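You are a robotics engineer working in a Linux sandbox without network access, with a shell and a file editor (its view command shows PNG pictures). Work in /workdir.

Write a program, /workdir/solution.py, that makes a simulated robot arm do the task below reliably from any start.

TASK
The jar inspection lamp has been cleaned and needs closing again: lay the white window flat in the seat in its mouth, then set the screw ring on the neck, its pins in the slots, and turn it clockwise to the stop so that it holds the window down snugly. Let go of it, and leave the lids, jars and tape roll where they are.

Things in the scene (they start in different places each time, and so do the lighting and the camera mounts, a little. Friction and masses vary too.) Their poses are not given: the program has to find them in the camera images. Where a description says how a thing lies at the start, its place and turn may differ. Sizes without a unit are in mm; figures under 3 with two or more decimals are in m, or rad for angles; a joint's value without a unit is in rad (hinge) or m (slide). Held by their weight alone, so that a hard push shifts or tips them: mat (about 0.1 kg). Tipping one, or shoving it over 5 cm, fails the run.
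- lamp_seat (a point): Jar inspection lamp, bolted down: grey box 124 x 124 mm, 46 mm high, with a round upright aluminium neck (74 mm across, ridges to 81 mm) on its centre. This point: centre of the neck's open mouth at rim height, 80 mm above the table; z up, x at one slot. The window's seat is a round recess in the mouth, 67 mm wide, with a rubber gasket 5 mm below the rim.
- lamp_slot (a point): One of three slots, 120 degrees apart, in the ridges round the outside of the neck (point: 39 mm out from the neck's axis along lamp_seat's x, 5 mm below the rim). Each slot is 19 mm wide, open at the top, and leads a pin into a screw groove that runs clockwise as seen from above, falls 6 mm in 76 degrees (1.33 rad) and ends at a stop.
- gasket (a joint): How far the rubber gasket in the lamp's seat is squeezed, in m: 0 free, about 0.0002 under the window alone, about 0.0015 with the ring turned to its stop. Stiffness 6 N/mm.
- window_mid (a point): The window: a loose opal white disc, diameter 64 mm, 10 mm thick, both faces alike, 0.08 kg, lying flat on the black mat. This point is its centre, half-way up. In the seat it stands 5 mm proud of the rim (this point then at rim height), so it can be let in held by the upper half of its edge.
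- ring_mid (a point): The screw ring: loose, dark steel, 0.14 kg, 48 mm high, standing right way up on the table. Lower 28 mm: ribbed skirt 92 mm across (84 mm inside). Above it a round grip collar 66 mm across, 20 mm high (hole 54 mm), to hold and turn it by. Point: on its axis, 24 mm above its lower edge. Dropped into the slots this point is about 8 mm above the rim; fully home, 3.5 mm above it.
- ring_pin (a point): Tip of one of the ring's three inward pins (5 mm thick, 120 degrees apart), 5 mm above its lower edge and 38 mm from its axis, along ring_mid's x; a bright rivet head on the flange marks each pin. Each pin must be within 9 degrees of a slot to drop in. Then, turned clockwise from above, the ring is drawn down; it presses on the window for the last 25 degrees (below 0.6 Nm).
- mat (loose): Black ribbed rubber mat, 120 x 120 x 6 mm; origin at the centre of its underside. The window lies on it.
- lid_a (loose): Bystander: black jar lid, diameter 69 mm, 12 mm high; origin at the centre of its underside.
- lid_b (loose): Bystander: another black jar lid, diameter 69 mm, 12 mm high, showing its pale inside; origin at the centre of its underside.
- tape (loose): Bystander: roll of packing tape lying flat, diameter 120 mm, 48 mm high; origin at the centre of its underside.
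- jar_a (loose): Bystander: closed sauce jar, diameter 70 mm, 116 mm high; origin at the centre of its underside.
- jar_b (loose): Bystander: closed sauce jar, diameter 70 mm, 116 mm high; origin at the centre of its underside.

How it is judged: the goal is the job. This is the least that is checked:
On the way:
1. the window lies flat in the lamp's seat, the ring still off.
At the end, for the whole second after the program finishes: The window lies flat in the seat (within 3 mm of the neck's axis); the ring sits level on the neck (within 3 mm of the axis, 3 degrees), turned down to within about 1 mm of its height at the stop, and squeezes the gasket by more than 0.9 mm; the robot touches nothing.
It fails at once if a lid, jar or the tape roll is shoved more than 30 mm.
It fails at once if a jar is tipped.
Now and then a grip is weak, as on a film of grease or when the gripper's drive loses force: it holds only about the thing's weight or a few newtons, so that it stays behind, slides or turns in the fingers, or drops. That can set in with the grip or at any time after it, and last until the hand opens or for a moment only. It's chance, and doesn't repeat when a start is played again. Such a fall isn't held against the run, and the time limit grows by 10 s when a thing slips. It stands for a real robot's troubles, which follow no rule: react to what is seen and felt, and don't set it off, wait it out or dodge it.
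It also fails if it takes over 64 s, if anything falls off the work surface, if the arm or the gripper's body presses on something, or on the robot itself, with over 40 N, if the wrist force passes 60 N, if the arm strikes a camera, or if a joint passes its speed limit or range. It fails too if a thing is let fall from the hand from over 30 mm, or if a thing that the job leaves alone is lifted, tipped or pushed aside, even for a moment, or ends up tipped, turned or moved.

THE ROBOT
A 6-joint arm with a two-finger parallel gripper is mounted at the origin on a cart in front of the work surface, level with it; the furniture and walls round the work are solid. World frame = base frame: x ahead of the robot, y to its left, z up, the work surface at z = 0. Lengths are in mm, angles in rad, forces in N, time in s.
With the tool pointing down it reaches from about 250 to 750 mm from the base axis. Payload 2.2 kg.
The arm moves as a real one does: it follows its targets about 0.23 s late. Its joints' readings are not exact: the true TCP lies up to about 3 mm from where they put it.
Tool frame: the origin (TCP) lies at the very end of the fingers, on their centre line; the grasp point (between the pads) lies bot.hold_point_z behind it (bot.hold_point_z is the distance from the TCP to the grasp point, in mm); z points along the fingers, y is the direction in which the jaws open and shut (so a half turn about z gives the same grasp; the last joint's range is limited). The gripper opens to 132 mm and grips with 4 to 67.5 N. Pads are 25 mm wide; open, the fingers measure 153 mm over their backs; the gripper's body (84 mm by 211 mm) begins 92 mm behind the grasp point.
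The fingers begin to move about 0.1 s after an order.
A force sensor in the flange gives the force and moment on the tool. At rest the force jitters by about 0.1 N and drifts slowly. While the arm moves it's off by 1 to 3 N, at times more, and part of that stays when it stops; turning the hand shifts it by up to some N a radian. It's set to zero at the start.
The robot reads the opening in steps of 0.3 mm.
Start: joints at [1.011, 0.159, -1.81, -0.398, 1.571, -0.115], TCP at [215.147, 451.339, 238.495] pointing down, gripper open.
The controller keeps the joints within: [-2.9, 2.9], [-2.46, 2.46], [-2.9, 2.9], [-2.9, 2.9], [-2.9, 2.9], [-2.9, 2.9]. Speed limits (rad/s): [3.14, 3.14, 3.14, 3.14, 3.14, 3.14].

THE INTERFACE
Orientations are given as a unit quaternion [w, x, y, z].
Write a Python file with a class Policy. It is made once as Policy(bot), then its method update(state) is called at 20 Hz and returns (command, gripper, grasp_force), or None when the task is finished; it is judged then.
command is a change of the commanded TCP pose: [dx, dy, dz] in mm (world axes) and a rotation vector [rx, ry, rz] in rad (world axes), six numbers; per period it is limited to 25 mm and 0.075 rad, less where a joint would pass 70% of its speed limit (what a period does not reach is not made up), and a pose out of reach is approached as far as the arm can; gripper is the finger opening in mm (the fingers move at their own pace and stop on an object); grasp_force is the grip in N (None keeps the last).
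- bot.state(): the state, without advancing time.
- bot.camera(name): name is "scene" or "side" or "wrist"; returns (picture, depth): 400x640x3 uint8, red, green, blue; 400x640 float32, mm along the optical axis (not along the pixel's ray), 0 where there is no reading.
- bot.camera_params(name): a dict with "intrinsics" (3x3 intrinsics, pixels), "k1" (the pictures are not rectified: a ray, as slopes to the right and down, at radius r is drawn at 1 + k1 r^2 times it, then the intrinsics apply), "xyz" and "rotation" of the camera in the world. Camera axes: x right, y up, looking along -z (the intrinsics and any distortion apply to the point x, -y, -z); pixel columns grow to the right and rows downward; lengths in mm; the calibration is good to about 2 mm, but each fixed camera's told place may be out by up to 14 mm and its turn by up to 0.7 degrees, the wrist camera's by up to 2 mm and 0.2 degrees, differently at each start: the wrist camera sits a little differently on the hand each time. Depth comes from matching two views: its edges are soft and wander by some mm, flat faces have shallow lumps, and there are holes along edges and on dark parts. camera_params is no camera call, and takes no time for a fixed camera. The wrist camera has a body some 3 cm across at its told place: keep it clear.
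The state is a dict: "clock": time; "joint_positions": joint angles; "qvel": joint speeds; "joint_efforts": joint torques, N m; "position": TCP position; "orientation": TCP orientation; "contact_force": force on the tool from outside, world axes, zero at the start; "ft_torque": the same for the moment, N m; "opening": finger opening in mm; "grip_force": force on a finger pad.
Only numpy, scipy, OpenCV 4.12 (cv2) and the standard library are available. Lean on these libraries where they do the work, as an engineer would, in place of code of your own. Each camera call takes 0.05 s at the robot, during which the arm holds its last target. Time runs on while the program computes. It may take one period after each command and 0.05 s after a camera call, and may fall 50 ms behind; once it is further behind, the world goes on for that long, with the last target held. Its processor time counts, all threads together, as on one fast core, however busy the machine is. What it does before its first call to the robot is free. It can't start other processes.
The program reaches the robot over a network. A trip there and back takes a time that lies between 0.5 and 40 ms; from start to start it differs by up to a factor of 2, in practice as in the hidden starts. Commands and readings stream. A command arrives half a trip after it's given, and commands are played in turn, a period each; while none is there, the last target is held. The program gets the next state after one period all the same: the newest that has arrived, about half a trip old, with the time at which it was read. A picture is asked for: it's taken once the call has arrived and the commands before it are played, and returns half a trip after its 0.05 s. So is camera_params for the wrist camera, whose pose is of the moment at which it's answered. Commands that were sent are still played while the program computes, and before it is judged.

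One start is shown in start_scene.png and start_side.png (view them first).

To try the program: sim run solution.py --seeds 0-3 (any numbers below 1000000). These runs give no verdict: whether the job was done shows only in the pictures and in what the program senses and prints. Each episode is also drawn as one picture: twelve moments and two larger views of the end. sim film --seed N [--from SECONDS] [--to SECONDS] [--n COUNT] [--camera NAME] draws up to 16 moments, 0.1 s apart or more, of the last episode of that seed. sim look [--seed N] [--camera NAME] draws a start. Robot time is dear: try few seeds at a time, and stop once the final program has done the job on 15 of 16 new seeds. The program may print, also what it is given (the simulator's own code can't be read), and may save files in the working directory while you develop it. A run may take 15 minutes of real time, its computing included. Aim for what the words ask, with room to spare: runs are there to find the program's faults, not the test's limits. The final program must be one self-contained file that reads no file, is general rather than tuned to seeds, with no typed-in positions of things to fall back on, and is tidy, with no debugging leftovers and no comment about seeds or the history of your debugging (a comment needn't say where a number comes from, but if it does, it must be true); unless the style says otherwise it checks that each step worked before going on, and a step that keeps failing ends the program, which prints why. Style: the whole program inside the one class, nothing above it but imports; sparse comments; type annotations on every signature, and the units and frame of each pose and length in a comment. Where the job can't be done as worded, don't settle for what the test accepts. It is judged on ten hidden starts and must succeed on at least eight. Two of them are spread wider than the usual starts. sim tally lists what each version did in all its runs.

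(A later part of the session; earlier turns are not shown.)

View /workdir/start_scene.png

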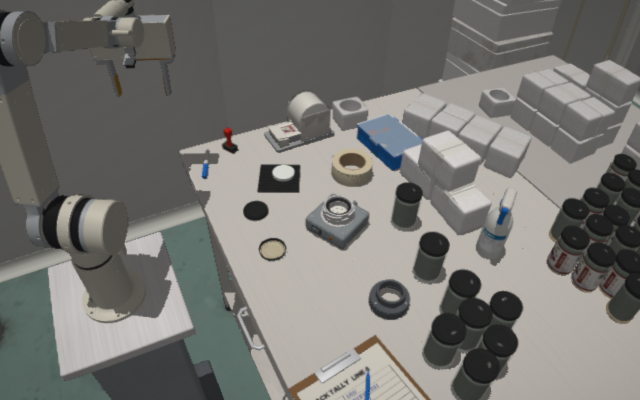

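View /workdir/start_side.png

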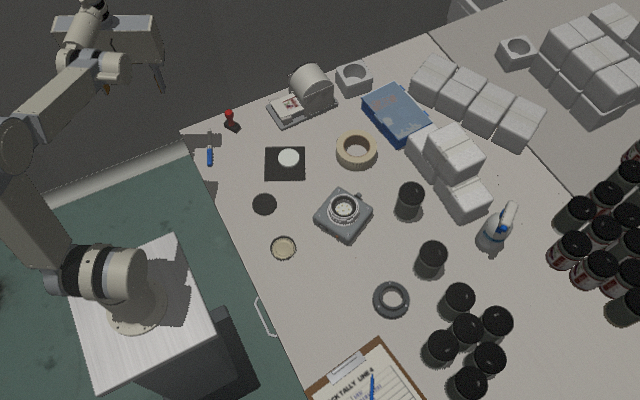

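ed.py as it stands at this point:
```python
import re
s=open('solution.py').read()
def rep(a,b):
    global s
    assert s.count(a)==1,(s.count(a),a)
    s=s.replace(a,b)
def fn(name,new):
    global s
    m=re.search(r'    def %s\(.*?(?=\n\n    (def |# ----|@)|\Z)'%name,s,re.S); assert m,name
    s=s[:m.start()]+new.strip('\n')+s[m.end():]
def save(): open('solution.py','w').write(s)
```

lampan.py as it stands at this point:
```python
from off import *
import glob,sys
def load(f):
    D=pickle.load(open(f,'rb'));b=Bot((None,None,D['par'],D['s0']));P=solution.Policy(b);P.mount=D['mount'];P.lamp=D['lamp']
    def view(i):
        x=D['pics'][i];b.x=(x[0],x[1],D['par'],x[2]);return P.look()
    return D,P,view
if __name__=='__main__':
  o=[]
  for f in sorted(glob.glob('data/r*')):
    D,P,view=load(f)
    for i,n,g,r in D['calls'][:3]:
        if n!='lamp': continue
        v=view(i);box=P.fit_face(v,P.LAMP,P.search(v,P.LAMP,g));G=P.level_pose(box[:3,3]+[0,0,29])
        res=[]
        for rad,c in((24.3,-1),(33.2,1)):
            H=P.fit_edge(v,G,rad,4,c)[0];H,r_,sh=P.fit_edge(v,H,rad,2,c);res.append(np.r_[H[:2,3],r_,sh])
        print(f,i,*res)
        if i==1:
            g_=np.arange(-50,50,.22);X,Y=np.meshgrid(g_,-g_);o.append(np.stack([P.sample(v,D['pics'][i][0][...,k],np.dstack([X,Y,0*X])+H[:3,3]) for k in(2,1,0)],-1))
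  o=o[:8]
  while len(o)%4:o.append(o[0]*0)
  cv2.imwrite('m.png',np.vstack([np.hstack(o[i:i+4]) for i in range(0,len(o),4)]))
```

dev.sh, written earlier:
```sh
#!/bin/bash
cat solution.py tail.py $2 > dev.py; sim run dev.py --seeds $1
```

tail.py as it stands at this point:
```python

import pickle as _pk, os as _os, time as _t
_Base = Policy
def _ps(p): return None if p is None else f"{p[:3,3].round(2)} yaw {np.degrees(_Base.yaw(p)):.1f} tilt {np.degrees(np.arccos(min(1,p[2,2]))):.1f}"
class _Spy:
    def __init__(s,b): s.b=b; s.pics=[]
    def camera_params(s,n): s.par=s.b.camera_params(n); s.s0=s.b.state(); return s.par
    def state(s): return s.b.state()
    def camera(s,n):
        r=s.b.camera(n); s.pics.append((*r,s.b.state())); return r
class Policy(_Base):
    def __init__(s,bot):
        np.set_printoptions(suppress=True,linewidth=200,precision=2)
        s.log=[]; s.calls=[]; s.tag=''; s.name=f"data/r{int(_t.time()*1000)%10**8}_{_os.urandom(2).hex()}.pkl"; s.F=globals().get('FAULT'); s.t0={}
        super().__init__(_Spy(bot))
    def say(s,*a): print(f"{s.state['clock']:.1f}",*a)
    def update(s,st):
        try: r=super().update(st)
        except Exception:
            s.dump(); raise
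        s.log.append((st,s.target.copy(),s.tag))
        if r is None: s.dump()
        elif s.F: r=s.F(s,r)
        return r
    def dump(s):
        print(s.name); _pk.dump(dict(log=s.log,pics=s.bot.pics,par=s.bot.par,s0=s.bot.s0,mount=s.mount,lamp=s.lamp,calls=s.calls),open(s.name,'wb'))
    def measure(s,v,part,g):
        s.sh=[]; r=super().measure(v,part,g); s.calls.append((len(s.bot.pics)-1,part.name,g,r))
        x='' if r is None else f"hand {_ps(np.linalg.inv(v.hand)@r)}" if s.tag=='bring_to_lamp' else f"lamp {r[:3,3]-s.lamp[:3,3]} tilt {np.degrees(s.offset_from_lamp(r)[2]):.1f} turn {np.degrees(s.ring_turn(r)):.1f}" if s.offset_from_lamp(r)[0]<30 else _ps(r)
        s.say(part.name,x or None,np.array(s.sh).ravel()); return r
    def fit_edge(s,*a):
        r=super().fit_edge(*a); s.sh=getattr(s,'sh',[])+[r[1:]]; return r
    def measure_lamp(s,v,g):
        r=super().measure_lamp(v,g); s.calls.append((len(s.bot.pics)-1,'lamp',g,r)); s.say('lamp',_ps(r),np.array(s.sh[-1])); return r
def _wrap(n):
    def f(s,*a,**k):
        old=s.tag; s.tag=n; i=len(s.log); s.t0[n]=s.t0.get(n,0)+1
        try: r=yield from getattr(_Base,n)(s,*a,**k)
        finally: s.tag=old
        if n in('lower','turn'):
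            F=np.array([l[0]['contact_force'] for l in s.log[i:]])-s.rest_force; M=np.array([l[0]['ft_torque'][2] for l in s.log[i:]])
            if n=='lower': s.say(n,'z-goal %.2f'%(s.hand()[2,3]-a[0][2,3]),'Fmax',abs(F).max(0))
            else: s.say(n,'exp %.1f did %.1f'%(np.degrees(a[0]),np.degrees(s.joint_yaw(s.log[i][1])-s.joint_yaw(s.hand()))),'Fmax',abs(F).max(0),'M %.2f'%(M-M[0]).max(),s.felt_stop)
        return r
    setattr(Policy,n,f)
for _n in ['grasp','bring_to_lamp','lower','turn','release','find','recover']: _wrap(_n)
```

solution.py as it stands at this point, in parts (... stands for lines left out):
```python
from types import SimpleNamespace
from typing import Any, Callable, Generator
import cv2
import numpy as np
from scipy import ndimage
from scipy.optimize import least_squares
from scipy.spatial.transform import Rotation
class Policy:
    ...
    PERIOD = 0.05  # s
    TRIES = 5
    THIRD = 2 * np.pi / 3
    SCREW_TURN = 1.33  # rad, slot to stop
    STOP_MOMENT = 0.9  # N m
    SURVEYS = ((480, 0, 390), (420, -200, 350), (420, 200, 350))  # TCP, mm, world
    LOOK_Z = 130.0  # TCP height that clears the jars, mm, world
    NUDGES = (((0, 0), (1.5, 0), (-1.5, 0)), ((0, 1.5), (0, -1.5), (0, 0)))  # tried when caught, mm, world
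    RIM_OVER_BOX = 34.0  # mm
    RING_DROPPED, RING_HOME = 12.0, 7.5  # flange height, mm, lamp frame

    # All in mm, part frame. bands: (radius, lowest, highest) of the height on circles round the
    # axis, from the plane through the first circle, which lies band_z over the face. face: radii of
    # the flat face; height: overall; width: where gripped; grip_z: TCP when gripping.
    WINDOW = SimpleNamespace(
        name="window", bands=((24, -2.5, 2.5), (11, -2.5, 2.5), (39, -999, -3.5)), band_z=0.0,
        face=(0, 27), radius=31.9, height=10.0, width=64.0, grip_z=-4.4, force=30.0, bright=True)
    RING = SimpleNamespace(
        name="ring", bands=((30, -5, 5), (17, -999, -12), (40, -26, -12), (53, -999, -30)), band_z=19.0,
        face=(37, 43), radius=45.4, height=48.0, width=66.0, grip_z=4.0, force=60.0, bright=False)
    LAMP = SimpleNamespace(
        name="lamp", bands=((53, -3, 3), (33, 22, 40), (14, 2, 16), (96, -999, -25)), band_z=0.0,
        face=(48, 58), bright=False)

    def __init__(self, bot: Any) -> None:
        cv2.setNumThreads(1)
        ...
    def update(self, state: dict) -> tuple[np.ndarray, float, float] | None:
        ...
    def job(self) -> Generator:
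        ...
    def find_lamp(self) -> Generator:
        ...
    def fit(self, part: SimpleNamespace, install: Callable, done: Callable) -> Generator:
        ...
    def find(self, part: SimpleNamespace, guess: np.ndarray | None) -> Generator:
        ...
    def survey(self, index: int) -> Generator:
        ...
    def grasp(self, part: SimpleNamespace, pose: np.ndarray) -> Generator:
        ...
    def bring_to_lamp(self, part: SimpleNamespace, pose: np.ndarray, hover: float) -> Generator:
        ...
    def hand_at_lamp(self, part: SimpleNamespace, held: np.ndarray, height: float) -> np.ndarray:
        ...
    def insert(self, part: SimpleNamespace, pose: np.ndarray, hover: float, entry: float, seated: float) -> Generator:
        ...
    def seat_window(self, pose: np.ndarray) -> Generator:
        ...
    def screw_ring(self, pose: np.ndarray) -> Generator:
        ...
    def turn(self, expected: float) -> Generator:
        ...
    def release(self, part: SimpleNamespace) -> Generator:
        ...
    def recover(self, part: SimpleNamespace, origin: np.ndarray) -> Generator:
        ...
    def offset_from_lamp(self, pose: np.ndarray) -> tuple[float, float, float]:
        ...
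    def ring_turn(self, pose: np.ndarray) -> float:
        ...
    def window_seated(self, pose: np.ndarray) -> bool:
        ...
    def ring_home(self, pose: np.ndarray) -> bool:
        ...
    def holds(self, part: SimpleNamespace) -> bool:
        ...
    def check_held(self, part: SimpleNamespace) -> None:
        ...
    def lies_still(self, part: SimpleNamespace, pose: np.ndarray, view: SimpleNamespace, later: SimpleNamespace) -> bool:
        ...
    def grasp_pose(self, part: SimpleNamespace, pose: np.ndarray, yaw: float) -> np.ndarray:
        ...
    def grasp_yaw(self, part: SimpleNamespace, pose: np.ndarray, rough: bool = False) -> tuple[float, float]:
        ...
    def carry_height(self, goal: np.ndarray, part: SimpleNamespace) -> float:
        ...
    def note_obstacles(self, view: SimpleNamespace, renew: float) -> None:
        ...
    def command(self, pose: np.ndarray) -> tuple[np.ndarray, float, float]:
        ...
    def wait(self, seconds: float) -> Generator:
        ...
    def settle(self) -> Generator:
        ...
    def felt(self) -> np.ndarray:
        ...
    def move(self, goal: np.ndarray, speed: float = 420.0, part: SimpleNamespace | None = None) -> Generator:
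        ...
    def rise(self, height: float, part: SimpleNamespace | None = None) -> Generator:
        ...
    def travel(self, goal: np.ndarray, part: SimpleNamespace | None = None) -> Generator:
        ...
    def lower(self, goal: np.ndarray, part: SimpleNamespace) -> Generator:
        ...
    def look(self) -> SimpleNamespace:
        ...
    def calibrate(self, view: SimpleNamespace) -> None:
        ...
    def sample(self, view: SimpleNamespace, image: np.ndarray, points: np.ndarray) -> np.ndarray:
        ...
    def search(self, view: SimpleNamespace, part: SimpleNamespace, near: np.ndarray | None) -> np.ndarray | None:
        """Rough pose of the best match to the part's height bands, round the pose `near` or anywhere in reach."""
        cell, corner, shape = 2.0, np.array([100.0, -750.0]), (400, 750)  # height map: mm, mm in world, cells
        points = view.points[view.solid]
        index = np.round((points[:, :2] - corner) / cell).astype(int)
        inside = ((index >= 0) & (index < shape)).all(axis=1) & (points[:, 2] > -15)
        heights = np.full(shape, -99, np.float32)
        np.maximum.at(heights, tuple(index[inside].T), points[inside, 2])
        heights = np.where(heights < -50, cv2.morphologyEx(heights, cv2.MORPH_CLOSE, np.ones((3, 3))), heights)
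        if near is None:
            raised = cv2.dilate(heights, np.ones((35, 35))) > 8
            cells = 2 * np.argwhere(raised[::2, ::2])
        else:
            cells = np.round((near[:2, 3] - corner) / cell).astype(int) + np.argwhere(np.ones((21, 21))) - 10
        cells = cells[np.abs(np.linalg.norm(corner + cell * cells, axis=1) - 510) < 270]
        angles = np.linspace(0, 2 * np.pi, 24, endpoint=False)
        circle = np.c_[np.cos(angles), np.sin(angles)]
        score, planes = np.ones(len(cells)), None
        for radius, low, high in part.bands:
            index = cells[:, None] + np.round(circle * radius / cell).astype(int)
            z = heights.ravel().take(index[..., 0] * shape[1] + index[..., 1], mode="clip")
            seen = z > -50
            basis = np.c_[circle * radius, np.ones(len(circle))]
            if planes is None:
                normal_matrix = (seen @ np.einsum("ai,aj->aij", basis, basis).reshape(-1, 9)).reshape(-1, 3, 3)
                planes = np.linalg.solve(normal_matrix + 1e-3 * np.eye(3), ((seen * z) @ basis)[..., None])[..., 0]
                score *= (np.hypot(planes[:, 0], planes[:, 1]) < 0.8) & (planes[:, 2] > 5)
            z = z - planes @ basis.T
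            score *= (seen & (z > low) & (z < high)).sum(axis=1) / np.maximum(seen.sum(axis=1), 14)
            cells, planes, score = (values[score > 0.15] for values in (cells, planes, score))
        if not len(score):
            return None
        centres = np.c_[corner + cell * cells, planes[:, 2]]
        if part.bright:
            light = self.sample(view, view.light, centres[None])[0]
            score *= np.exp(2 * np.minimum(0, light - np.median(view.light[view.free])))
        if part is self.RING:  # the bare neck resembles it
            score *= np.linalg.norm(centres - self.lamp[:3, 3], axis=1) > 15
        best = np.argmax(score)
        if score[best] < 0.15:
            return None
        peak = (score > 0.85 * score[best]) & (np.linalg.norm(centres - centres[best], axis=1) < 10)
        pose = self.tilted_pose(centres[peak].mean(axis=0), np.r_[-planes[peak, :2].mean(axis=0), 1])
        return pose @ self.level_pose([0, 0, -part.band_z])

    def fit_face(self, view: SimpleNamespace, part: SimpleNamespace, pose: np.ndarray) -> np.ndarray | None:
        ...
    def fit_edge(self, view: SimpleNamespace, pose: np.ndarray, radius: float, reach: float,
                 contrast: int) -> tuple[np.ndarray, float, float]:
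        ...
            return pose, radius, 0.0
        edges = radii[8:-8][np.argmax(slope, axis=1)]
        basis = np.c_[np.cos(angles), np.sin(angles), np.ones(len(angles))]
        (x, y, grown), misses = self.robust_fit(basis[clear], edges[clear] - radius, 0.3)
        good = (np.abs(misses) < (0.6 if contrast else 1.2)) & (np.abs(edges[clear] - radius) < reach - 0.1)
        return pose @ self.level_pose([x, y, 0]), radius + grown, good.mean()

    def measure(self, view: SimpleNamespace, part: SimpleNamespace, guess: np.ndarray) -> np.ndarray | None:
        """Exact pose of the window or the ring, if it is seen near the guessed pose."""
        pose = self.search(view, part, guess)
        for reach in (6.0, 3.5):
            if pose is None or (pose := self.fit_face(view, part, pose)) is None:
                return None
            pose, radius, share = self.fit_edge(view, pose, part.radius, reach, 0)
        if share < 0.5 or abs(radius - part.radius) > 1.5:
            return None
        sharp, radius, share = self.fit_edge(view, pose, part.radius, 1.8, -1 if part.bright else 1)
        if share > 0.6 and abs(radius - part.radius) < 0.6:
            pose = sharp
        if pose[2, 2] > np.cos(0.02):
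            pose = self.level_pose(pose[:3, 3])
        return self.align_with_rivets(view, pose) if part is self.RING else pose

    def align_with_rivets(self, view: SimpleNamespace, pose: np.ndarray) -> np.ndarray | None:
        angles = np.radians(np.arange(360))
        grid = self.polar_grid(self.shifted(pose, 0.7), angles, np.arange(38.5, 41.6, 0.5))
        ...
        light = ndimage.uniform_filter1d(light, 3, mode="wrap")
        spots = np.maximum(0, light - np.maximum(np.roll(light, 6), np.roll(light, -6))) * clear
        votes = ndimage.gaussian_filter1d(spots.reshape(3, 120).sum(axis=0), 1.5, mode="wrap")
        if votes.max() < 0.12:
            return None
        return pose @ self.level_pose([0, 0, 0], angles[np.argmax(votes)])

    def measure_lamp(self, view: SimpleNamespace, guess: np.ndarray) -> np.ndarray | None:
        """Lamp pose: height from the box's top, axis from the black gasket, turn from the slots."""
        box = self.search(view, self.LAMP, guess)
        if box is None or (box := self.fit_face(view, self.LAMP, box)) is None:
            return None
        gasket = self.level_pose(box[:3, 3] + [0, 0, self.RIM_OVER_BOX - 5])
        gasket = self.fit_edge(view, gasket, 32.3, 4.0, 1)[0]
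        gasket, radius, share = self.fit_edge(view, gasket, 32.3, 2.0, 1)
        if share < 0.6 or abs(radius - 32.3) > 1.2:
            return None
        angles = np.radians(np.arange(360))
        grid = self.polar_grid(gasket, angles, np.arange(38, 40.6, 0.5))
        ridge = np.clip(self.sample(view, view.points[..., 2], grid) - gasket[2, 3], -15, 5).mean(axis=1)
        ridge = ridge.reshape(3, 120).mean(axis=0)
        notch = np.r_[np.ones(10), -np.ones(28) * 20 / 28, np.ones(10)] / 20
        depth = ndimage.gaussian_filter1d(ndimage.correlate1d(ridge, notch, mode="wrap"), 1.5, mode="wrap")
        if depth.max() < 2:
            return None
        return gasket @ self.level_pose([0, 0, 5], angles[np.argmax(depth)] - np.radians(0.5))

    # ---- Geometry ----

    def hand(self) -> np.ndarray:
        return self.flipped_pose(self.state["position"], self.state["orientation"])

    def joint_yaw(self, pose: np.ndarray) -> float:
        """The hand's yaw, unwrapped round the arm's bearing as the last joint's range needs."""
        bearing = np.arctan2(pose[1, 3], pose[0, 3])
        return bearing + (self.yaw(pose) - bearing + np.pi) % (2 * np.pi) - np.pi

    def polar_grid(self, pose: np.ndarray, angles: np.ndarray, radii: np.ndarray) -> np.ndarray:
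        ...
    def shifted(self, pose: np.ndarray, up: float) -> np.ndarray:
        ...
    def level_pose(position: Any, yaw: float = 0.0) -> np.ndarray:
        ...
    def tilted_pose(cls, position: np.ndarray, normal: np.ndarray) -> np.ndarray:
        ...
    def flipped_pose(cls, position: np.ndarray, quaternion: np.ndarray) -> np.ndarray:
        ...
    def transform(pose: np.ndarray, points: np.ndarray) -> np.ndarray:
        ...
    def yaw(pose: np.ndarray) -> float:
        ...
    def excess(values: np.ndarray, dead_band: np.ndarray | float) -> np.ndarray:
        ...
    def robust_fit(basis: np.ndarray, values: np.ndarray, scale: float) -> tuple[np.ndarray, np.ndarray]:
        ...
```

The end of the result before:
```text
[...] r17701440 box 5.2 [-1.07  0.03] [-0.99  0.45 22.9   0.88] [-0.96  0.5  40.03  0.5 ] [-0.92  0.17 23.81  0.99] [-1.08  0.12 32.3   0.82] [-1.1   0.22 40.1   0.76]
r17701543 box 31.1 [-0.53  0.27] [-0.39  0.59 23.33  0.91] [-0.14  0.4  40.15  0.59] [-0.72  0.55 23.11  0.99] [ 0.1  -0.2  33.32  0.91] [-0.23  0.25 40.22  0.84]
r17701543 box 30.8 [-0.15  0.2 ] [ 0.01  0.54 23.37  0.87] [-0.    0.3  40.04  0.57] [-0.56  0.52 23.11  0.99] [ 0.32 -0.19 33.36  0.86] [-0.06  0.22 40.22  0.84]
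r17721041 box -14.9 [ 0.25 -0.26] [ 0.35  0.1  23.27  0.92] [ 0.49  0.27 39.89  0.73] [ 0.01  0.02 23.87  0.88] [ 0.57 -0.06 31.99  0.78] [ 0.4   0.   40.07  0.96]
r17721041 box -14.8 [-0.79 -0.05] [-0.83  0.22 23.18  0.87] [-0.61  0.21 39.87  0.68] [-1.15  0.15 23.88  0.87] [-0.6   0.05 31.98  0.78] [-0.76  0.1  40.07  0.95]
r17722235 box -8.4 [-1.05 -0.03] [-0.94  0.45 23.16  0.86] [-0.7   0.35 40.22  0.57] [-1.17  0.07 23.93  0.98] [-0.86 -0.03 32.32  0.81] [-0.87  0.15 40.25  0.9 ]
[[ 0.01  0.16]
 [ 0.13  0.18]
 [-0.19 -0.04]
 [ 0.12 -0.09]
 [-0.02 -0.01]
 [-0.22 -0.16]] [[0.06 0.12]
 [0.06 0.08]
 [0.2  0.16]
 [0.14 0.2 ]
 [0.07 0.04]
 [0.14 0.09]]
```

```bash
cd /workdir; cat > e2.py <<'E'
from ed import *
fn('measure_lamp','''
    def measure_lamp(self, view: SimpleNamespace, guess: np.ndarray) -> np.ndarray | None:
        """Lamp pose: height from the box's top, axis from the neck's outlines, turn from the slots."""
        box = self.search(view, self.LAMP, guess)
        if box is None or (box := self.fit_face(view, self.LAMP, box)) is None:
            return None
        gasket = self.level_pose(box[:3, 3] + [0, 0, self.RIM_OVER_BOX - 5])
        angles = np.radians(np.arange(360))
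        basis = np.c_[np.cos(angles), np.sin(angles), np.ones(360)]
        for _ in range(2):
            circles = []
            for radii, drop, scale in ((np.arange(31, 16, -0.125), 10, 0.5), (np.arange(31, 47, 0.125), 14, 1.5)):
                heights = self.sample(view, view.points[..., 2], self.polar_grid(gasket, angles, radii))
                edges = radii[np.argmax(heights < gasket[2, 3] - drop, axis=1)]
                circles.append(self.robust_fit(basis, edges - np.median(edges), scale)[0][:2])
            gasket[:2, 3] += np.mean(circles, axis=0)
        grid = self.polar_grid(gasket, angles, np.arange(38, 40.6, 0.5))
        ridge = np.clip(self.sample(view, view.points[..., 2], grid) - gasket[2, 3], -15, 5).mean(axis=1)
        ridge = ridge.reshape(3, 120).mean(axis=0)
        notch = np.r_[np.full(10, 1 / 20), np.full(29, -1 / 29), np.full(10, 1 / 20)]  # by degrees
        depth = ndimage.gaussian_filter1d(ndimage.correlate1d(ridge, notch, mode="wrap"), 1.5, mode="wrap")
        if np.linalg.norm(circles[0] - circles[1]) > 1 or depth.max() < 2:
            return None
        return gasket @ self.level_pose([0, 0, 5], angles[np.argmax(depth)])
''')
rep("""        if not len(score):
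            return None
""","""        if not len(score):
            return None
""")
save()
E
python3 e2.py; sed -i "s/s.say('lamp',_ps(r),np.array(s.sh\[-1\]))/s.say('lamp',_ps(r))/" tail.py
python3 - <<'E'
from lampan import *
for f in sorted(glob.glob('data/r*')):
    D,P,view=load(f)
    for i,n,g,r in D['calls'][:2]:
        if n=='lamp': print(f,ps(P.measure_lamp(view(i),g)))
E
./dev.sh 1,3,4,7,8,9
```

```text
data/r17436608_1885.pkl (array([585.24, -21.43,  81.21]), 87.0, 0.0)
data/r17701436_093d.pkl (array([551.51, -19.36,  81.34]), 92.0, 0.0)
data/r17701436_093d.pkl (array([551.58, -19.4 ,  81.38]), 91.0, 0.0)
data/r17701439_2b41.pkl (array([612.86,   2.32,  80.99]), 91.0, 0.0)
data/r17701439_2b41.pkl (array([612.76,   2.35,  81.05]), 91.0, 0.0)
data/r17701440_5240.pkl (array([535.35, -24.93,  81.32]), 6.0, 0.0)
data/r17701440_5240.pkl (array([535.36, -24.93,  81.39]), 6.0, 0.0)
data/r17701543_5cf7.pkl (array([573.99,  46.25,  81.03]), 31.0, 0.0)
data/r17701543_5cf7.pkl (array([574.11,  46.22,  81.15]), 31.0, 0.0)
data/r17721041_733d.pkl (array([600.29,  31.67,  81.66]), 106.0, 0.0)
data/r17721041_733d.pkl (array([600.41,  31.56,  81.75]), 105.0, 0.0)
data/r17722235_d467.pkl (array([576.7 , -14.33,  80.45]), 111.0, 0.0)
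seed 1: ran (32.96 s, 0.76 s of it while the program computed)
  peaks (forces smoothed over 0.04 s; joint_speed as a share of its limit): {'wrist_N': 17.53, 'joint_speed': 0.43}
  printed:
    4.8 lamp [573.98  46.21  81.06] yaw 30.0 tilt 0.0
    7.0 window [ 430.13 -199.9    17.21] yaw 0.0 tilt 0.0 [31.52  0.99 31.57  1.   31.94  0.99]
    11.7 window hand [0.54 0.15 4.53] yaw -4.6 tilt 0.0 [31.81  1.   31.84  1.   31.48  0.96]
    13.8 lower z-goal 0.69 Fmax [10.25  0.98 14.81]
    16.0 window lamp [ 0.24 -1.45  5.36] tilt 0.0 turn 30.0 [31.33  0.65 32.45  0.73 31.54  0.84]
    18.1 ring [455.68 282.18  29.56] yaw 3.0 tilt 0.0 [45.63  0.96 45.65  0.96 45.58  0.84]
    22.8 ring hand [ 0.71  0.08 -4.05] yaw -28.8 tilt 0.0 [45.99  1.   46.09  0.89 45.85  0.95]
    26.4 lower z-goal 0.69 Fmax [1.65 0.69 6.78]
    29.8 turn exp 76.2 did 77.0 Fmax [6.4  2.9  6.49] M 1.98 True
    31.6 ring lamp [ 0.93 -0.35  8.  ] tilt 0.0 turn 75.0 [45.75  0.99 45.77  0.98 45.71  0.86]
    The lamp is closed.
    data/r17858628_8725.pkl
seed 3: ran (32.22 s, 0.75 s of it while the program computed)
  peaks (forces smoothed over 0.04 s; joint_speed as a share of its limit): {'wrist_N': 9.84, 'joint_speed': 0.43}
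  printed:
    4.8 lamp [535.46 -24.98  81.32] yaw 6.0 tilt 0.0
    7.0 window [ 587.39 -279.26   18.4 ] yaw 0.0 tilt 0.0 [31.19  0.93 31.25  0.94 32.    1.  ]
    11.6 window hand [0.23 0.06 4.14] yaw 2.6 tilt 0.0 [31.59  1.   31.57  1.   31.46  0.78]
    14.0 lower z-goal 0.09 Fmax [4.07 0.88 7.6 ]
    15.8 window lamp [ 0.11 -1.38  5.38] tilt 0.0 turn 6.0 [32.07  0.72 32.2   0.76 31.48  0.76]
    17.6 ring [520.08 126.75  30.07] yaw 115.0 tilt 0.0 [45.39  0.96 45.41  0.96 45.26  0.91]
    22.1 ring hand [ 0.45 -0.36 -4.32] yaw -18.7 tilt 0.0 [45.5   0.96 45.65  1.   45.53  0.89]
    25.6 lower z-goal 0.65 Fmax [2.14 1.28 8.18]
    29.0 turn exp 76.2 did 76.9 Fmax [ 2.82 10.18  7.66] M 2.13 True
    30.8 ring lamp [ 0.83 -0.24  7.98] tilt 0.0 turn 77.0 [45.48  0.95 45.47  0.96 45.32  0.85]
    The lamp is closed.
    data/r17858419_b340.pkl
seed 4: ran (43.46 s, 0.68 s of it while the program computed)
  peaks (forces smoothed over 0.04 s; joint_speed as a share of its limit): {'wrist_N': 19.63, 'joint_speed': 0.53}
  printed:
    4.8 lamp [612.81   2.37  80.98] yaw 91.0 tilt 0.0
    6.6 window [ 527.69 -154.91   17.33] yaw 0.0 tilt 0.0 [31.91  0.75 32.05  0.93 31.91  0.99]
    window: slipped out of the hand
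    11.8 window [ 527.15 -155.08   17.34] yaw 0.0 tilt 0.0 [31.61  0.98 31.65  0.99 31.9   1.  ]
    window: not in place yet
    16.3 window hand [0.62 0.02 4.34] yaw -0.1 tilt 0.0 [31.8   1.   31.85  1.   31.52  0.67]
    18.6 lower z-goal 0.71 Fmax [ 9.25  1.11 13.42]
    20.4 window lamp [-0.77  2.29  5.47] tilt 0.0 turn 91.0 [32.02  0.74 32.13  0.73 31.72  0.51]
    22.3 ring [455.87 182.64  29.09] yaw 45.0 tilt 0.0 [45.59  1.   45.54  1.   45.58  0.97]
    27.2 ring hand [ 0.73 -0.31 -3.76] yaw 24.1 tilt 0.0 [45.8   1.   45.75  0.97 45.75  0.91]
    30.8 lower z-goal 0.23 Fmax [0.68 0.69 4.39]
    35.3 turn exp 76.2 did 87.1 Fmax [1.89 6.59 4.71] M 0.13 False
    37.1 ring lamp [0.79 0.04 8.09] tilt 0.0 turn 75.0 [45.78  0.98 45.78  0.98 45.55  0.91]
    ring: not in place yet
    40.1 turn exp 1.2 did 1.9 Fmax [2.64 5.22 6.69] M 1.80 True
    42.0 ring lamp [ 1.01 -0.39  7.99] tilt 0.0 turn 76.0 [45.8   0.99 45.79  0.98 45.54  0.94]
    The lamp is closed.
    data/r17858436_049c.pkl
seed 7: stopped at 64.00 s: out of time (64.0 s, 1.24 s of it while the program computed)
  peaks (forces smoothed over 0.04 s; joint_speed as a share of its limit): {'wrist_N': 11.03, 'joint_speed': 0.39}
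  printed:
    4.9 lamp [583.96  40.74  81.36] yaw 102.0 tilt 0.0
    6.8 window [ 552.03 -190.49   18.06] yaw 0.0 tilt 0.0 [31.46  0.98 31.42  0.98 31.99  1.  ]
    11.5 window None [31.9  0.  31.9  0. ]
    12.0 window None [31.9  0.  31.9  0. ]
    window: cannot see how it lies in the hand
    17.2 lower z-goal 1.14 Fmax [ 4.68  2.3  10.62]
    19.4 window [ 552.76 -190.93   18.07] yaw 0.0 tilt 0.0 [31.31  0.89 31.35  0.89 32.    0.98]
    window: not in place yet
    24.0 window None [31.9  0.  31.9  0. ]
    24.5 window None [31.9  0.  31.9  0. ]
    window: cannot see how it lies in the hand
    29.8 lower z-goal 1.18 Fmax [ 5.8   2.96 11.38]
    31.9 window [ 553.53 -191.27   18.07] yaw 0.0 tilt 0.0 [31.33  0.88 31.33  0.88 32.    1.  ]
    window: not in place yet
    36.5 window None [31.9  0.  31.9  0. ]
    37.0 window None [31.9  0.  31.9  0. ]
    window: cannot see how it lies in the hand
    42.3 lower z-goal 1.17 Fmax [ 4.35  2.25 10.42]
    44.4 window [ 554.22 -191.87   18.07] yaw 0.0 tilt 0.0 [31.25  0.95 31.23  0.95 31.98  1.  ]
    window: not in place yet
    49.0 window None [31.9  0.  31.9  0. ]
    49.5 window None [31.9  0.  31.9  0. ]
    window: cannot see how it lies in the hand
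    54.8 lower z-goal 1.15 Fmax [ 5.34  2.58 11.14]
    56.9 window [ 554.86 -192.22   18.11] yaw 0.0 tilt 0.0 [31.4   0.9  31.51  0.94 31.97  0.99]
    window: not in place yet
    61.5 window None [31.9  0.  31.9  0. ]
    62.0 window None [31.9  0.  31.9  0. ]
    window: cannot see how it lies in the hand
seed 8: ran (48.16 s, 1.62 s of it while the program computed)
  peaks (forces smoothed over 0.04 s; joint_speed as a share of its limit): {'wrist_N': 17.24, 'joint_speed': 0.4}
  printed:
    4.9 lamp [557.26  49.23  81.06] yaw 20.0 tilt 0.0
    6.6 window [427.38 187.27  17.17] yaw 0.0 tilt 0.0 [31.41  0.95 31.53  0.98 32.03  1.  ]
    11.1 window hand [ 0.61 -0.09  4.44] yaw -5.1 tilt 0.0 [31.79  1.   31.85  1.   31.43  0.77]
    13.3 lower z-goal 0.52 Fmax [10.54  0.85 14.73]
    15.2 window None [26.41  0.41 28.72  0.36]
    17.5 window None [26.    0.27 28.48  0.18]
    20.0 window None [26.68  0.62 28.88  0.66]
    24.1 window None [26.12  0.49 28.87  0.47]
    26.2 window None [27.    0.29 28.45  0.28]
    28.2 window None []
    33.4 window None [26.41  0.45 29.1   0.51]
    35.4 window None [27.26  0.34 28.45  0.2 ]
    37.4 window None []
    41.9 window None [26.38  0.55 28.83  0.39]
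    44.2 window None [26.    0.27 28.94  0.29]
    46.7 window None [26.13  0.39 28.82  0.47]
    Giving up: the window was not found lying right way up within reach
    data/r17895982_ca23.pkl
seed 9: ran (32.07 s, 0.78 s of it while the program computed)
  peaks (forces smoothed over 0.04 s; joint_speed as a share of its limit): {'wrist_N': 9.95, 'joint_speed': 0.37}
  printed:
    4.8 lamp [606.67 -20.11  81.66] yaw 20.0 tilt 0.0
    6.5 window [427.73 159.95  17.51] yaw 0.0 tilt 0.0 [31.44  0.99 31.57  0.98 31.78  1.  ]
    11.2 window hand [0.27 0.06 4.28] yaw 1.9 tilt 0.0 [31.51  0.92 31.73  1.   31.34  1.  ]
    13.6 lower z-goal 0.13 Fmax [3.46 0.57 6.07]
    15.4 window lamp [0.51 0.04 5.1 ] tilt 0.0 turn 20.0 [31.54  0.73 31.49  0.77 31.29  0.75]
    17.3 ring [ 464.24 -166.73   29.64] yaw 96.0 tilt 0.0 [45.31  1.   45.32  0.99 45.6   1.  ]
    21.8 ring hand [ 0.36 -0.35 -4.12] yaw -3.2 tilt 0.0 [45.78  1.   45.75  0.97 45.61  0.85]
    25.4 lower z-goal 0.52 Fmax [0.88 0.74 6.02]
    28.9 turn exp 76.2 did 77.8 Fmax [4.62 4.96 6.24] M 1.75 True
    30.7 ring lamp [ 0.47 -0.68  7.7 ] tilt 0.0 turn 78.0 [45.46  0.99 45.51  1.   45.59  0.89]
    The lamp is closed.
    data/r17897519_ab81.pkl
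seed 1 drawn, picture: /workdir/pics/film_32_1.png
seed 3 drawn, picture: /workdir/pics/film_32_3.png
seed 4 drawn, picture: /workdir/pics/film_32_4.png
seed 7 drawn, picture: /workdir/pics/film_32_7.png
seed 8 drawn, picture: /workdir/pics/film_32_8.png
seed 9 drawn, picture: /workdir/pics/film_32_9.png
6 run
```

```bash
cd /workdir; sed -i "s/if r is None: s.dump()/if r is not None and st['clock']>globals().get('TMAX',63.3) and 'cut' not in s.t0:\n            s.t0['cut']=1; s.dump()\n            if 'TMAX' in globals(): return None\n        if r is None: s.dump()/" tail.py; echo "TMAX=12.6" > f_cut.py; ./dev.sh 7 f_cut.py | tee o.txt
cat > show.py <<'E'
from lampan import *
def panel(f,i,c=None):
    D,P,view=load(f);v=view(i);x=D['pics'][i];c=c if c is not None else v.hand[2,3]
    h=hcol(v.points[...,2],c-50,c+15);h[~v.read]=0;h2=hcol(v.points[...,2],c-50,c+15);h2[~v.free]//=3
    return np.hstack([cv2.resize(a[130:300,200:400],None,fx=3,fy=3,interpolation=0) for a in (x[0][...,::-1],h,h2)])
if __name__=='__main__':
    a=sys.argv[1:];cv2.imwrite('m.png',np.vstack([panel(a[k],int(a[k+1]),float(a[k+2])) for k in range(0,len(a),3)]))
E
python3 show.py $(grep -o 'data/r.*pkl' o.txt|head -1) 4 100 data/r17895982_ca23.pkl 6 85 data/r17858436_049c.pkl 8 85
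```

View /workdir/m.png

```text
seed 7: ran (13.96 s, 0.37 s of it while the program computed)
  peaks (forces smoothed over 0.04 s; joint_speed as a share of its limit): {'wrist_N': 3.89, 'joint_speed': 0.39}
  printed:
    4.8 lamp [583.94  40.81  81.38] yaw 101.0 tilt 0.0
    6.8 window [ 552.04 -190.48   17.97] yaw 0.0 tilt 0.0 [31.7   0.98 31.5   0.93 32.03  0.99]
    11.4 window None [31.9  0.  31.9  0. ]
    11.8 window None [31.9  0.  31.9  0. ]
    window: cannot see how it lies in the hand
    data/r17991109_a0a2.pkl
seed 7 drawn, picture: /workdir/pics/film_33_7.png
1 run
```

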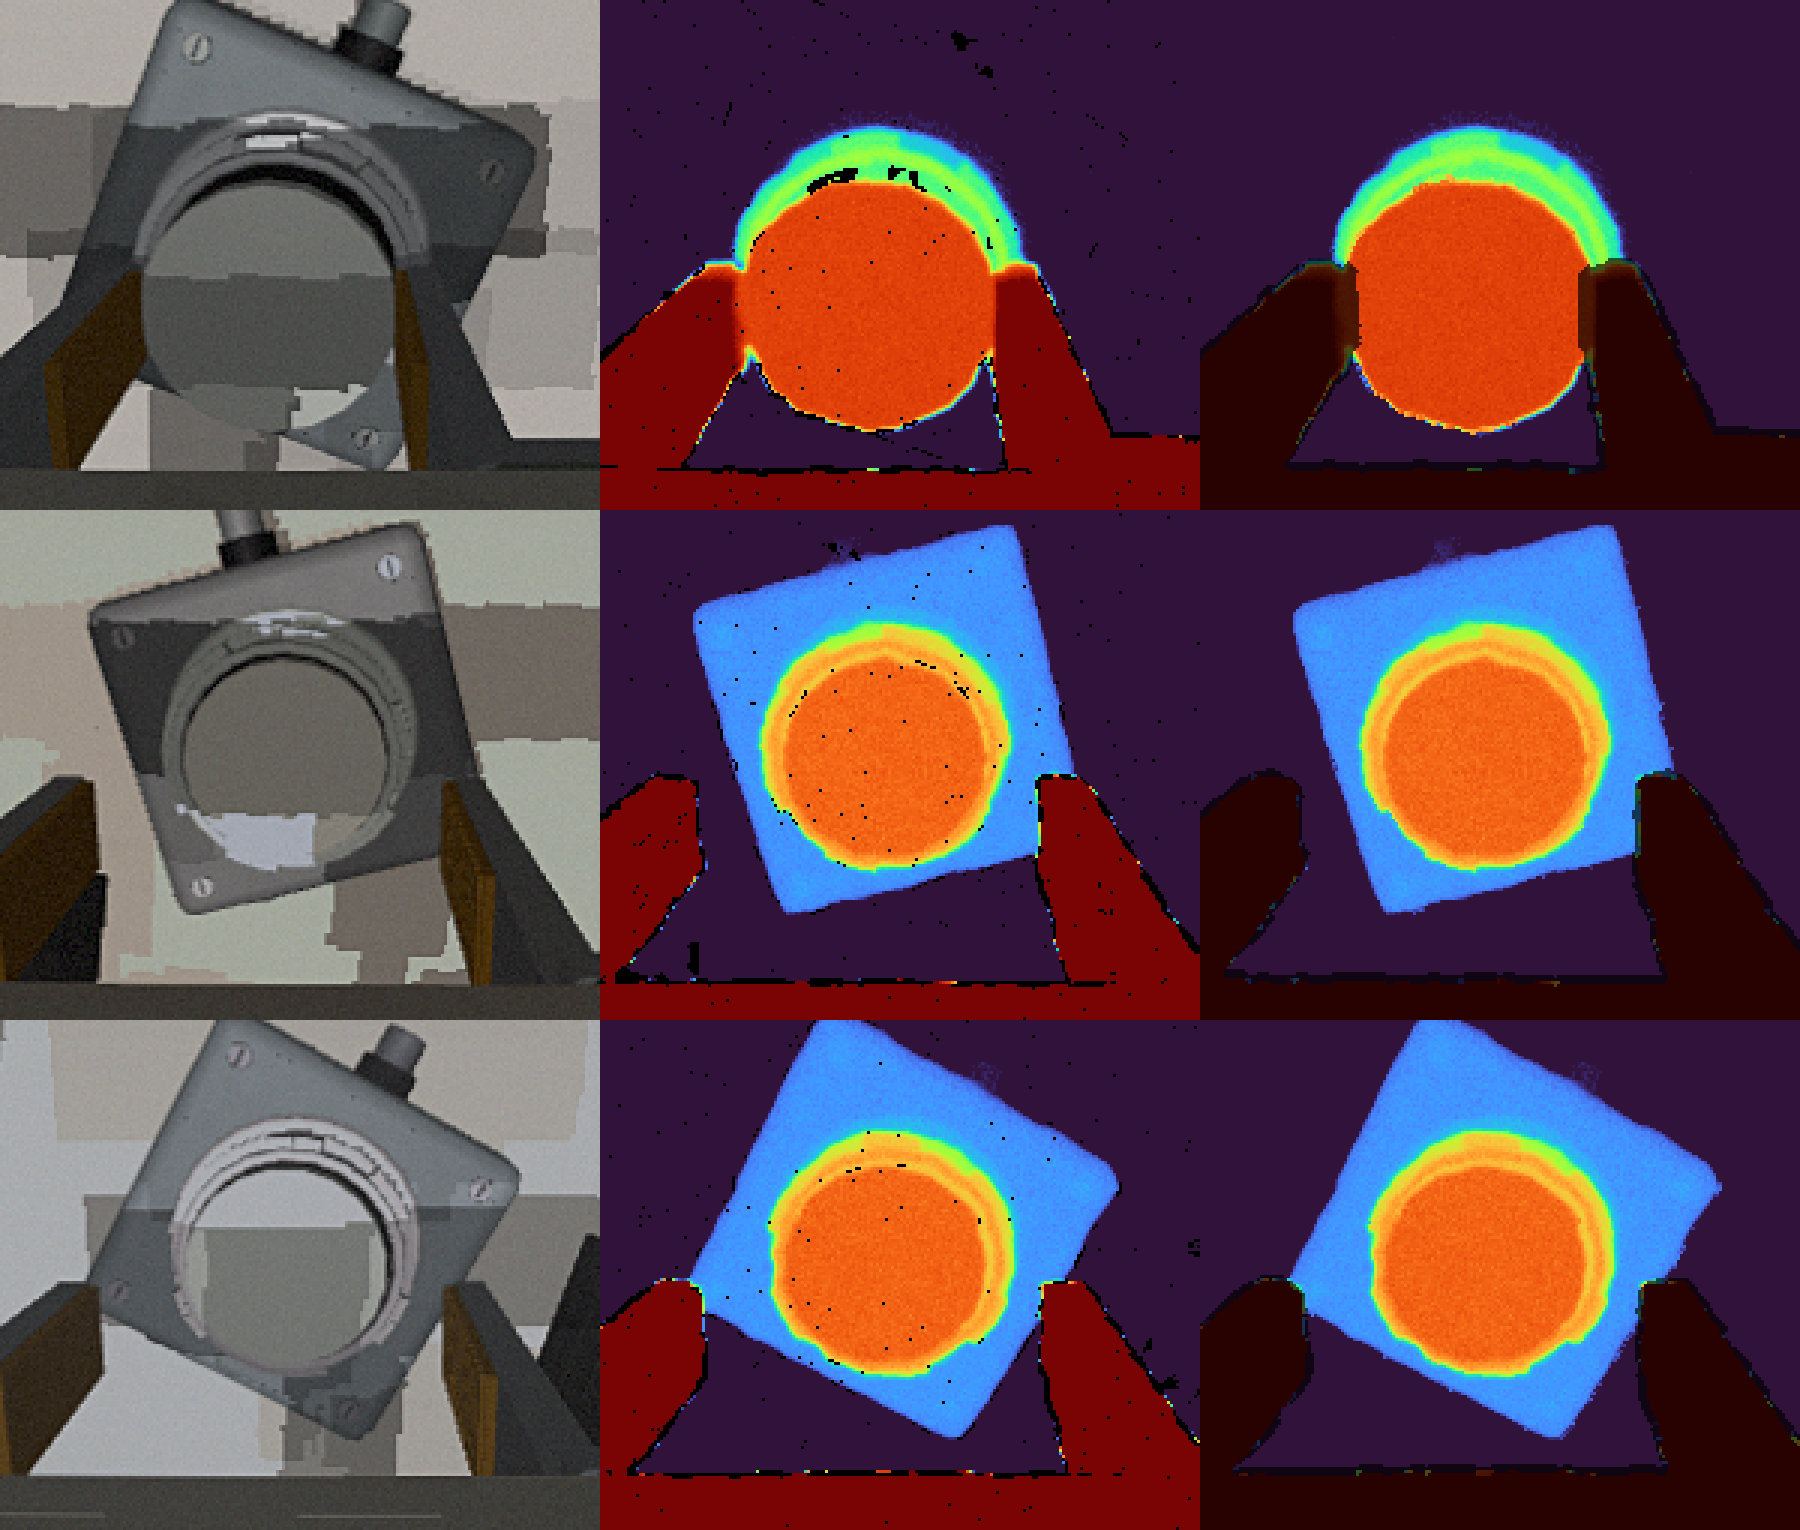

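```bash
cd /workdir; cat > e3.py <<'E'
from ed import *
fn('fit_edge','''
    def fit_edge(self, view: SimpleNamespace, part: SimpleNamespace, pose: np.ndarray) -> tuple[np.ndarray, float, float]:
        """Centres the pose on the step down round the part's face.
        Returns the pose, the radius (mm) and the share of the edge that fits."""
        angles = np.linspace(0, 2 * np.pi, 120, endpoint=False)
        radii = part.radius + np.arange(-8, 14, 0.125)
        basis = np.c_[np.cos(angles), np.sin(angles), np.ones(len(angles))]
        camera = self.transform(np.linalg.inv(pose), view.camera[:3, 3])
        wall_width = part.wall * np.maximum(0, basis[:, :2] @ camera[:2] - part.radius) / (camera[2] + part.wall)
        grid = self.polar_grid(pose, angles, radii)
        drop = (pose[:3, 3] - self.sample(view, view.points, grid)) @ pose[:3, 2]
        onset = radii[np.argmax(drop > 2.5, axis=1)]
        half = np.where(radii < (onset + wall_width + 2.5)[:, None], drop, 0).max(axis=1) / 2
        crossing = np.argmax(drop > np.maximum(half, 2.5)[:, None], axis=1)
        edges = radii[crossing] - wall_width * np.minimum(1, half / part.wall)
        clear = self.sample(view, view.free, grid)[np.arange(len(angles)), crossing] > 0.9
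        clear &= crossing > 0
        if clear.sum() < 40:
            return pose, 0.0, 0.0
        (x, y, grown), misses = self.robust_fit(basis[clear], edges[clear] - part.radius, 0.5)
        return pose @ self.level_pose([x, y, 0]), part.radius + grown, np.mean(np.abs(misses) < 1.3)
''')
fn('measure','''
    def measure(self, view: SimpleNamespace, part: SimpleNamespace, guess: np.ndarray) -> np.ndarray | None:
        """Exact pose of the window or the ring, if it is seen near the guessed pose."""
        pose = self.search(view, part, guess)
        for _ in range(3):
            if pose is None or (pose := self.fit_face(view, part, pose)) is None:
                return None
            pose, radius, share = self.fit_edge(view, part, pose)
        if share < 0.55 or abs(radius - part.radius) > 1.5:
            return None
        if pose[2, 2] > np.cos(0.02):
            pose = self.level_pose(pose[:3, 3])
        return self.align_with_rivets(view, pose) if part is self.RING else pose
''')
rep("radius=31.9, height=10.0,","radius=32.0, wall=10.0, height=10.0,")
rep("radius=45.4, height=48.0,","radius=45.6, wall=28.0, height=48.0,")
rep("height: overall;","wall: face over underside; height: overall;")
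save()
E
python3 e3.py; cat > replay.py <<'E'
from lampan import *
rows={}
for f in sorted(glob.glob('data/r*'))[-int(sys.argv[1]):]:
    D,P,view=load(f);fe=P.fit_edge;last=[]
    def g_(*a):
        r=fe(*a);last[:]=r[1:];return r
    P.fit_edge=g_
    for i,n,g,r0 in D['calls']:
        if n=='lamp': continue
        v=view(i);last[:]=[0,0];r=P.measure(v,P.WINDOW if n=='window' else P.RING,g)
        kind='held' if 55<v.opening<70 else 'lamp' if P.offset_from_lamp(g)[0]<15 else 'table'
        ref=v.hand if kind=='held' else P.level_pose(P.lamp[:3,3]) if kind=='lamp' else r0
        rows.setdefault(n+kind,[]).append(f"{f[5:14]} {i:2} {None if r is None else (np.linalg.inv(ref)@r)[:3,3] if ref is not None else 'new'} {np.array(last)} {'' if r is None else ps(r)[2]} {'old None' if r0 is None else ''}")
for k in sorted(rows): print(k);print('\n'.join(rows[k]))
E
python3 replay.py 30
```

```text
ringheld
r17436608  8 [ 0.36  0.03 -9.28] [45.49  0.99] 0.0 
r17701436 14 [ 0.09 -0.23 -4.23] [45.46  1.  ] 0.0 
r17721041 10 [ 0.23 -0.27 -4.15] [45.38  0.98] 0.0 
r17722235  9 [ 0.37 -0.07 -3.78] [45.72  0.97] 0.0 
r17858419  9 [-0.03  0.04 -4.32] [45.47  1.  ] 0.0 
r17858436 11 [ 0.58 -0.13 -3.72] [45.49  1.  ] 0.0 
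r17858628  9 [ 0.26  0.14 -4.04] [45.61  1.  ] 0.0 
r17897519  9 [-0.28 -0.01 -4.15] [45.53  0.99] 0.0 
ringlamp
r17436608  5 None [0 0]  old None
r17436608  9 [1.05 0.48 8.34] [45.57  0.98] 0.0 
r17436608 10 [1.11 0.27 8.02] [45.46  1.  ] 0.0 
r17701436 16 [0.63 0.   7.76] [45.48  1.  ] 0.0 
r17721041 12 [0.55 0.62 7.74] [45.54  1.  ] 0.0 
r17722235 11 [ 0.05 -0.22  8.15] [45.69  0.99] 0.0 
r17858419 11 [ 1.02 -0.09  7.98] [45.4   0.98] 0.0 
r17858436 13 [0.8  0.4  8.09] [45.67  1.  ] 0.0 
r17858436 15 [ 0.93 -0.11  7.99] [45.68  1.  ] 0.0 
r17858628 11 [ 1.01 -0.01  8.  ] [45.66  0.99] 0.0 
r17897519 11 [ 0.79 -0.48  7.7 ] [45.44  1.  ] 0.0 
ringtable
r17436608  7 [ 0.31 -0.    0.  ] [45.56  0.94] 0.0 
r17701436 11 [0.56 0.23 0.  ] [45.34  0.97] 0.0 
r17701436 13 [ 0.24 -0.05 -0.  ] [45.52  1.  ] 0.0 
r17721041  9 [0.31 0.35 0.  ] [45.34  1.  ] 0.0 
r17722235  8 [ 0.33 -0.4   0.01] [45.69  1.  ] 0.0 
r17858419  8 [ 0.19 -0.24 -0.  ] [45.41  0.99] 0.0 
r17858436 10 [ 0.24  0.22 -0.01] [45.51  1.  ] 0.0 
r17858628  8 [-0.24  0.52 -0.  ] [45.54  0.97] 0.0 
r17897519  8 [ 0.79 -0.27  0.  ] [45.32  0.99] 0.0 
windowheld
r17436608  3 [0.75 0.23 4.31] [31.48  1.  ] 0.0 
r17701436  7 [0.59 0.39 4.06] [31.57  0.98] 0.0 
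r17721041  5 [0.65 0.26 4.14] [31.47  1.  ] 0.0 
r17722235  4 [0.63 0.24 4.83] [31.67  1.  ] 0.0 
r17858419  4 [0.06 0.26 4.14] [31.42  1.  ] 0.0 
r17858436  6 [0.48 0.49 4.34] [31.65  1.  ] 0.0 
r17858628  4 [0.68 0.38 4.53] [31.54  1.  ] 0.0 
r17895982  4 [0.64 0.19 4.44] [31.61  1.  ] 0.0 
r17897519  4 [0.28 0.26 4.28] [31.48  1.  ] 0.0 
r17991109  4 None [0. 0.]  old None
r17991109  5 None [0. 0.]  old None
windowlamp
r17436608  4 [-0.95  1.3   5.39] [32.17  0.91] 0.0 
r17701436  9 [-0.69  0.35  5.19] [31.72  0.89] 0.0 
r17721041  7 [ 0.11 -0.03  5.1 ] [31.39  0.97] 0.0 
r17722235  6 [ 0.96 -0.25  5.4 ] [31.69  0.95] 0.0 
r17858419  6 [-0.29 -1.21  5.39] [31.75  0.92] 0.0 
r17858436  8 [0.02 1.79 5.46] [31.9   0.94] 0.0 
r17858628  6 [-0.22 -1.25  5.36] [31.8   0.93] 0.0 
r17895982  6 None [0. 0.]  old None
r17895982 10 None [0. 0.]  old None
r17895982 13 None [0. 0.]  old None
r17895982 20 [-0.15  0.09  5.13] [31.76  0.94] 0.0 old None
r17895982 27 None [0. 0.]  old None
r17895982 31 None [0. 0.]  old None
r17897519  6 [0.38 0.01 5.1 ] [31.56  0.89] 0.0 
windowtable
r17436608  2 [ 0.67  0.29 -0.01] [31.54  0.99] 0.0 
r17701436  4 [ 0.43  0.31 -0.  ] [31.29  1.  ] 0.0 
r17701436  6 [0.37 0.27 0.  ] [31.68  0.99] 0.0 
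r17721041  4 [0.44 0.46 0.  ] [31.43  1.  ] 0.0 
r17722235  3 [ 0.39  0.55 -0.  ] [31.49  1.  ] 0.0 
r17858419  3 [ 0.61  0.2  -0.  ] [31.41  0.96] 0.0 
r17858436  3 [ 0.76  0.54 -0.01] [31.98  0.97] 0.0 
r17858436  5 [ 0.79  0.3  -0.  ] [31.64  0.99] 0.0 
r17858628  3 [ 0.37  0.42 -0.  ] [31.62  1.  ] 0.0 
r17895982  3 [0.55 0.33 0.  ] [31.47  0.97] 0.0 
r17895982  8 None [29.86  0.43]  old None
r17895982 15 None [31.38  0.24]  old None
r17895982 17 None [0 0]  old None
r17895982 22 None [0. 0.]  old None
r17895982 24 None [0 0]  old None
r17895982 29 None [27.98  0.3 ]  old None
r17897519  3 [0.19 0.35 0.  ] [31.57  0.99] 0.0 
r17991109  3 [ 0.51  0.33 -0.  ] [31.44  0.97] 0.0
```

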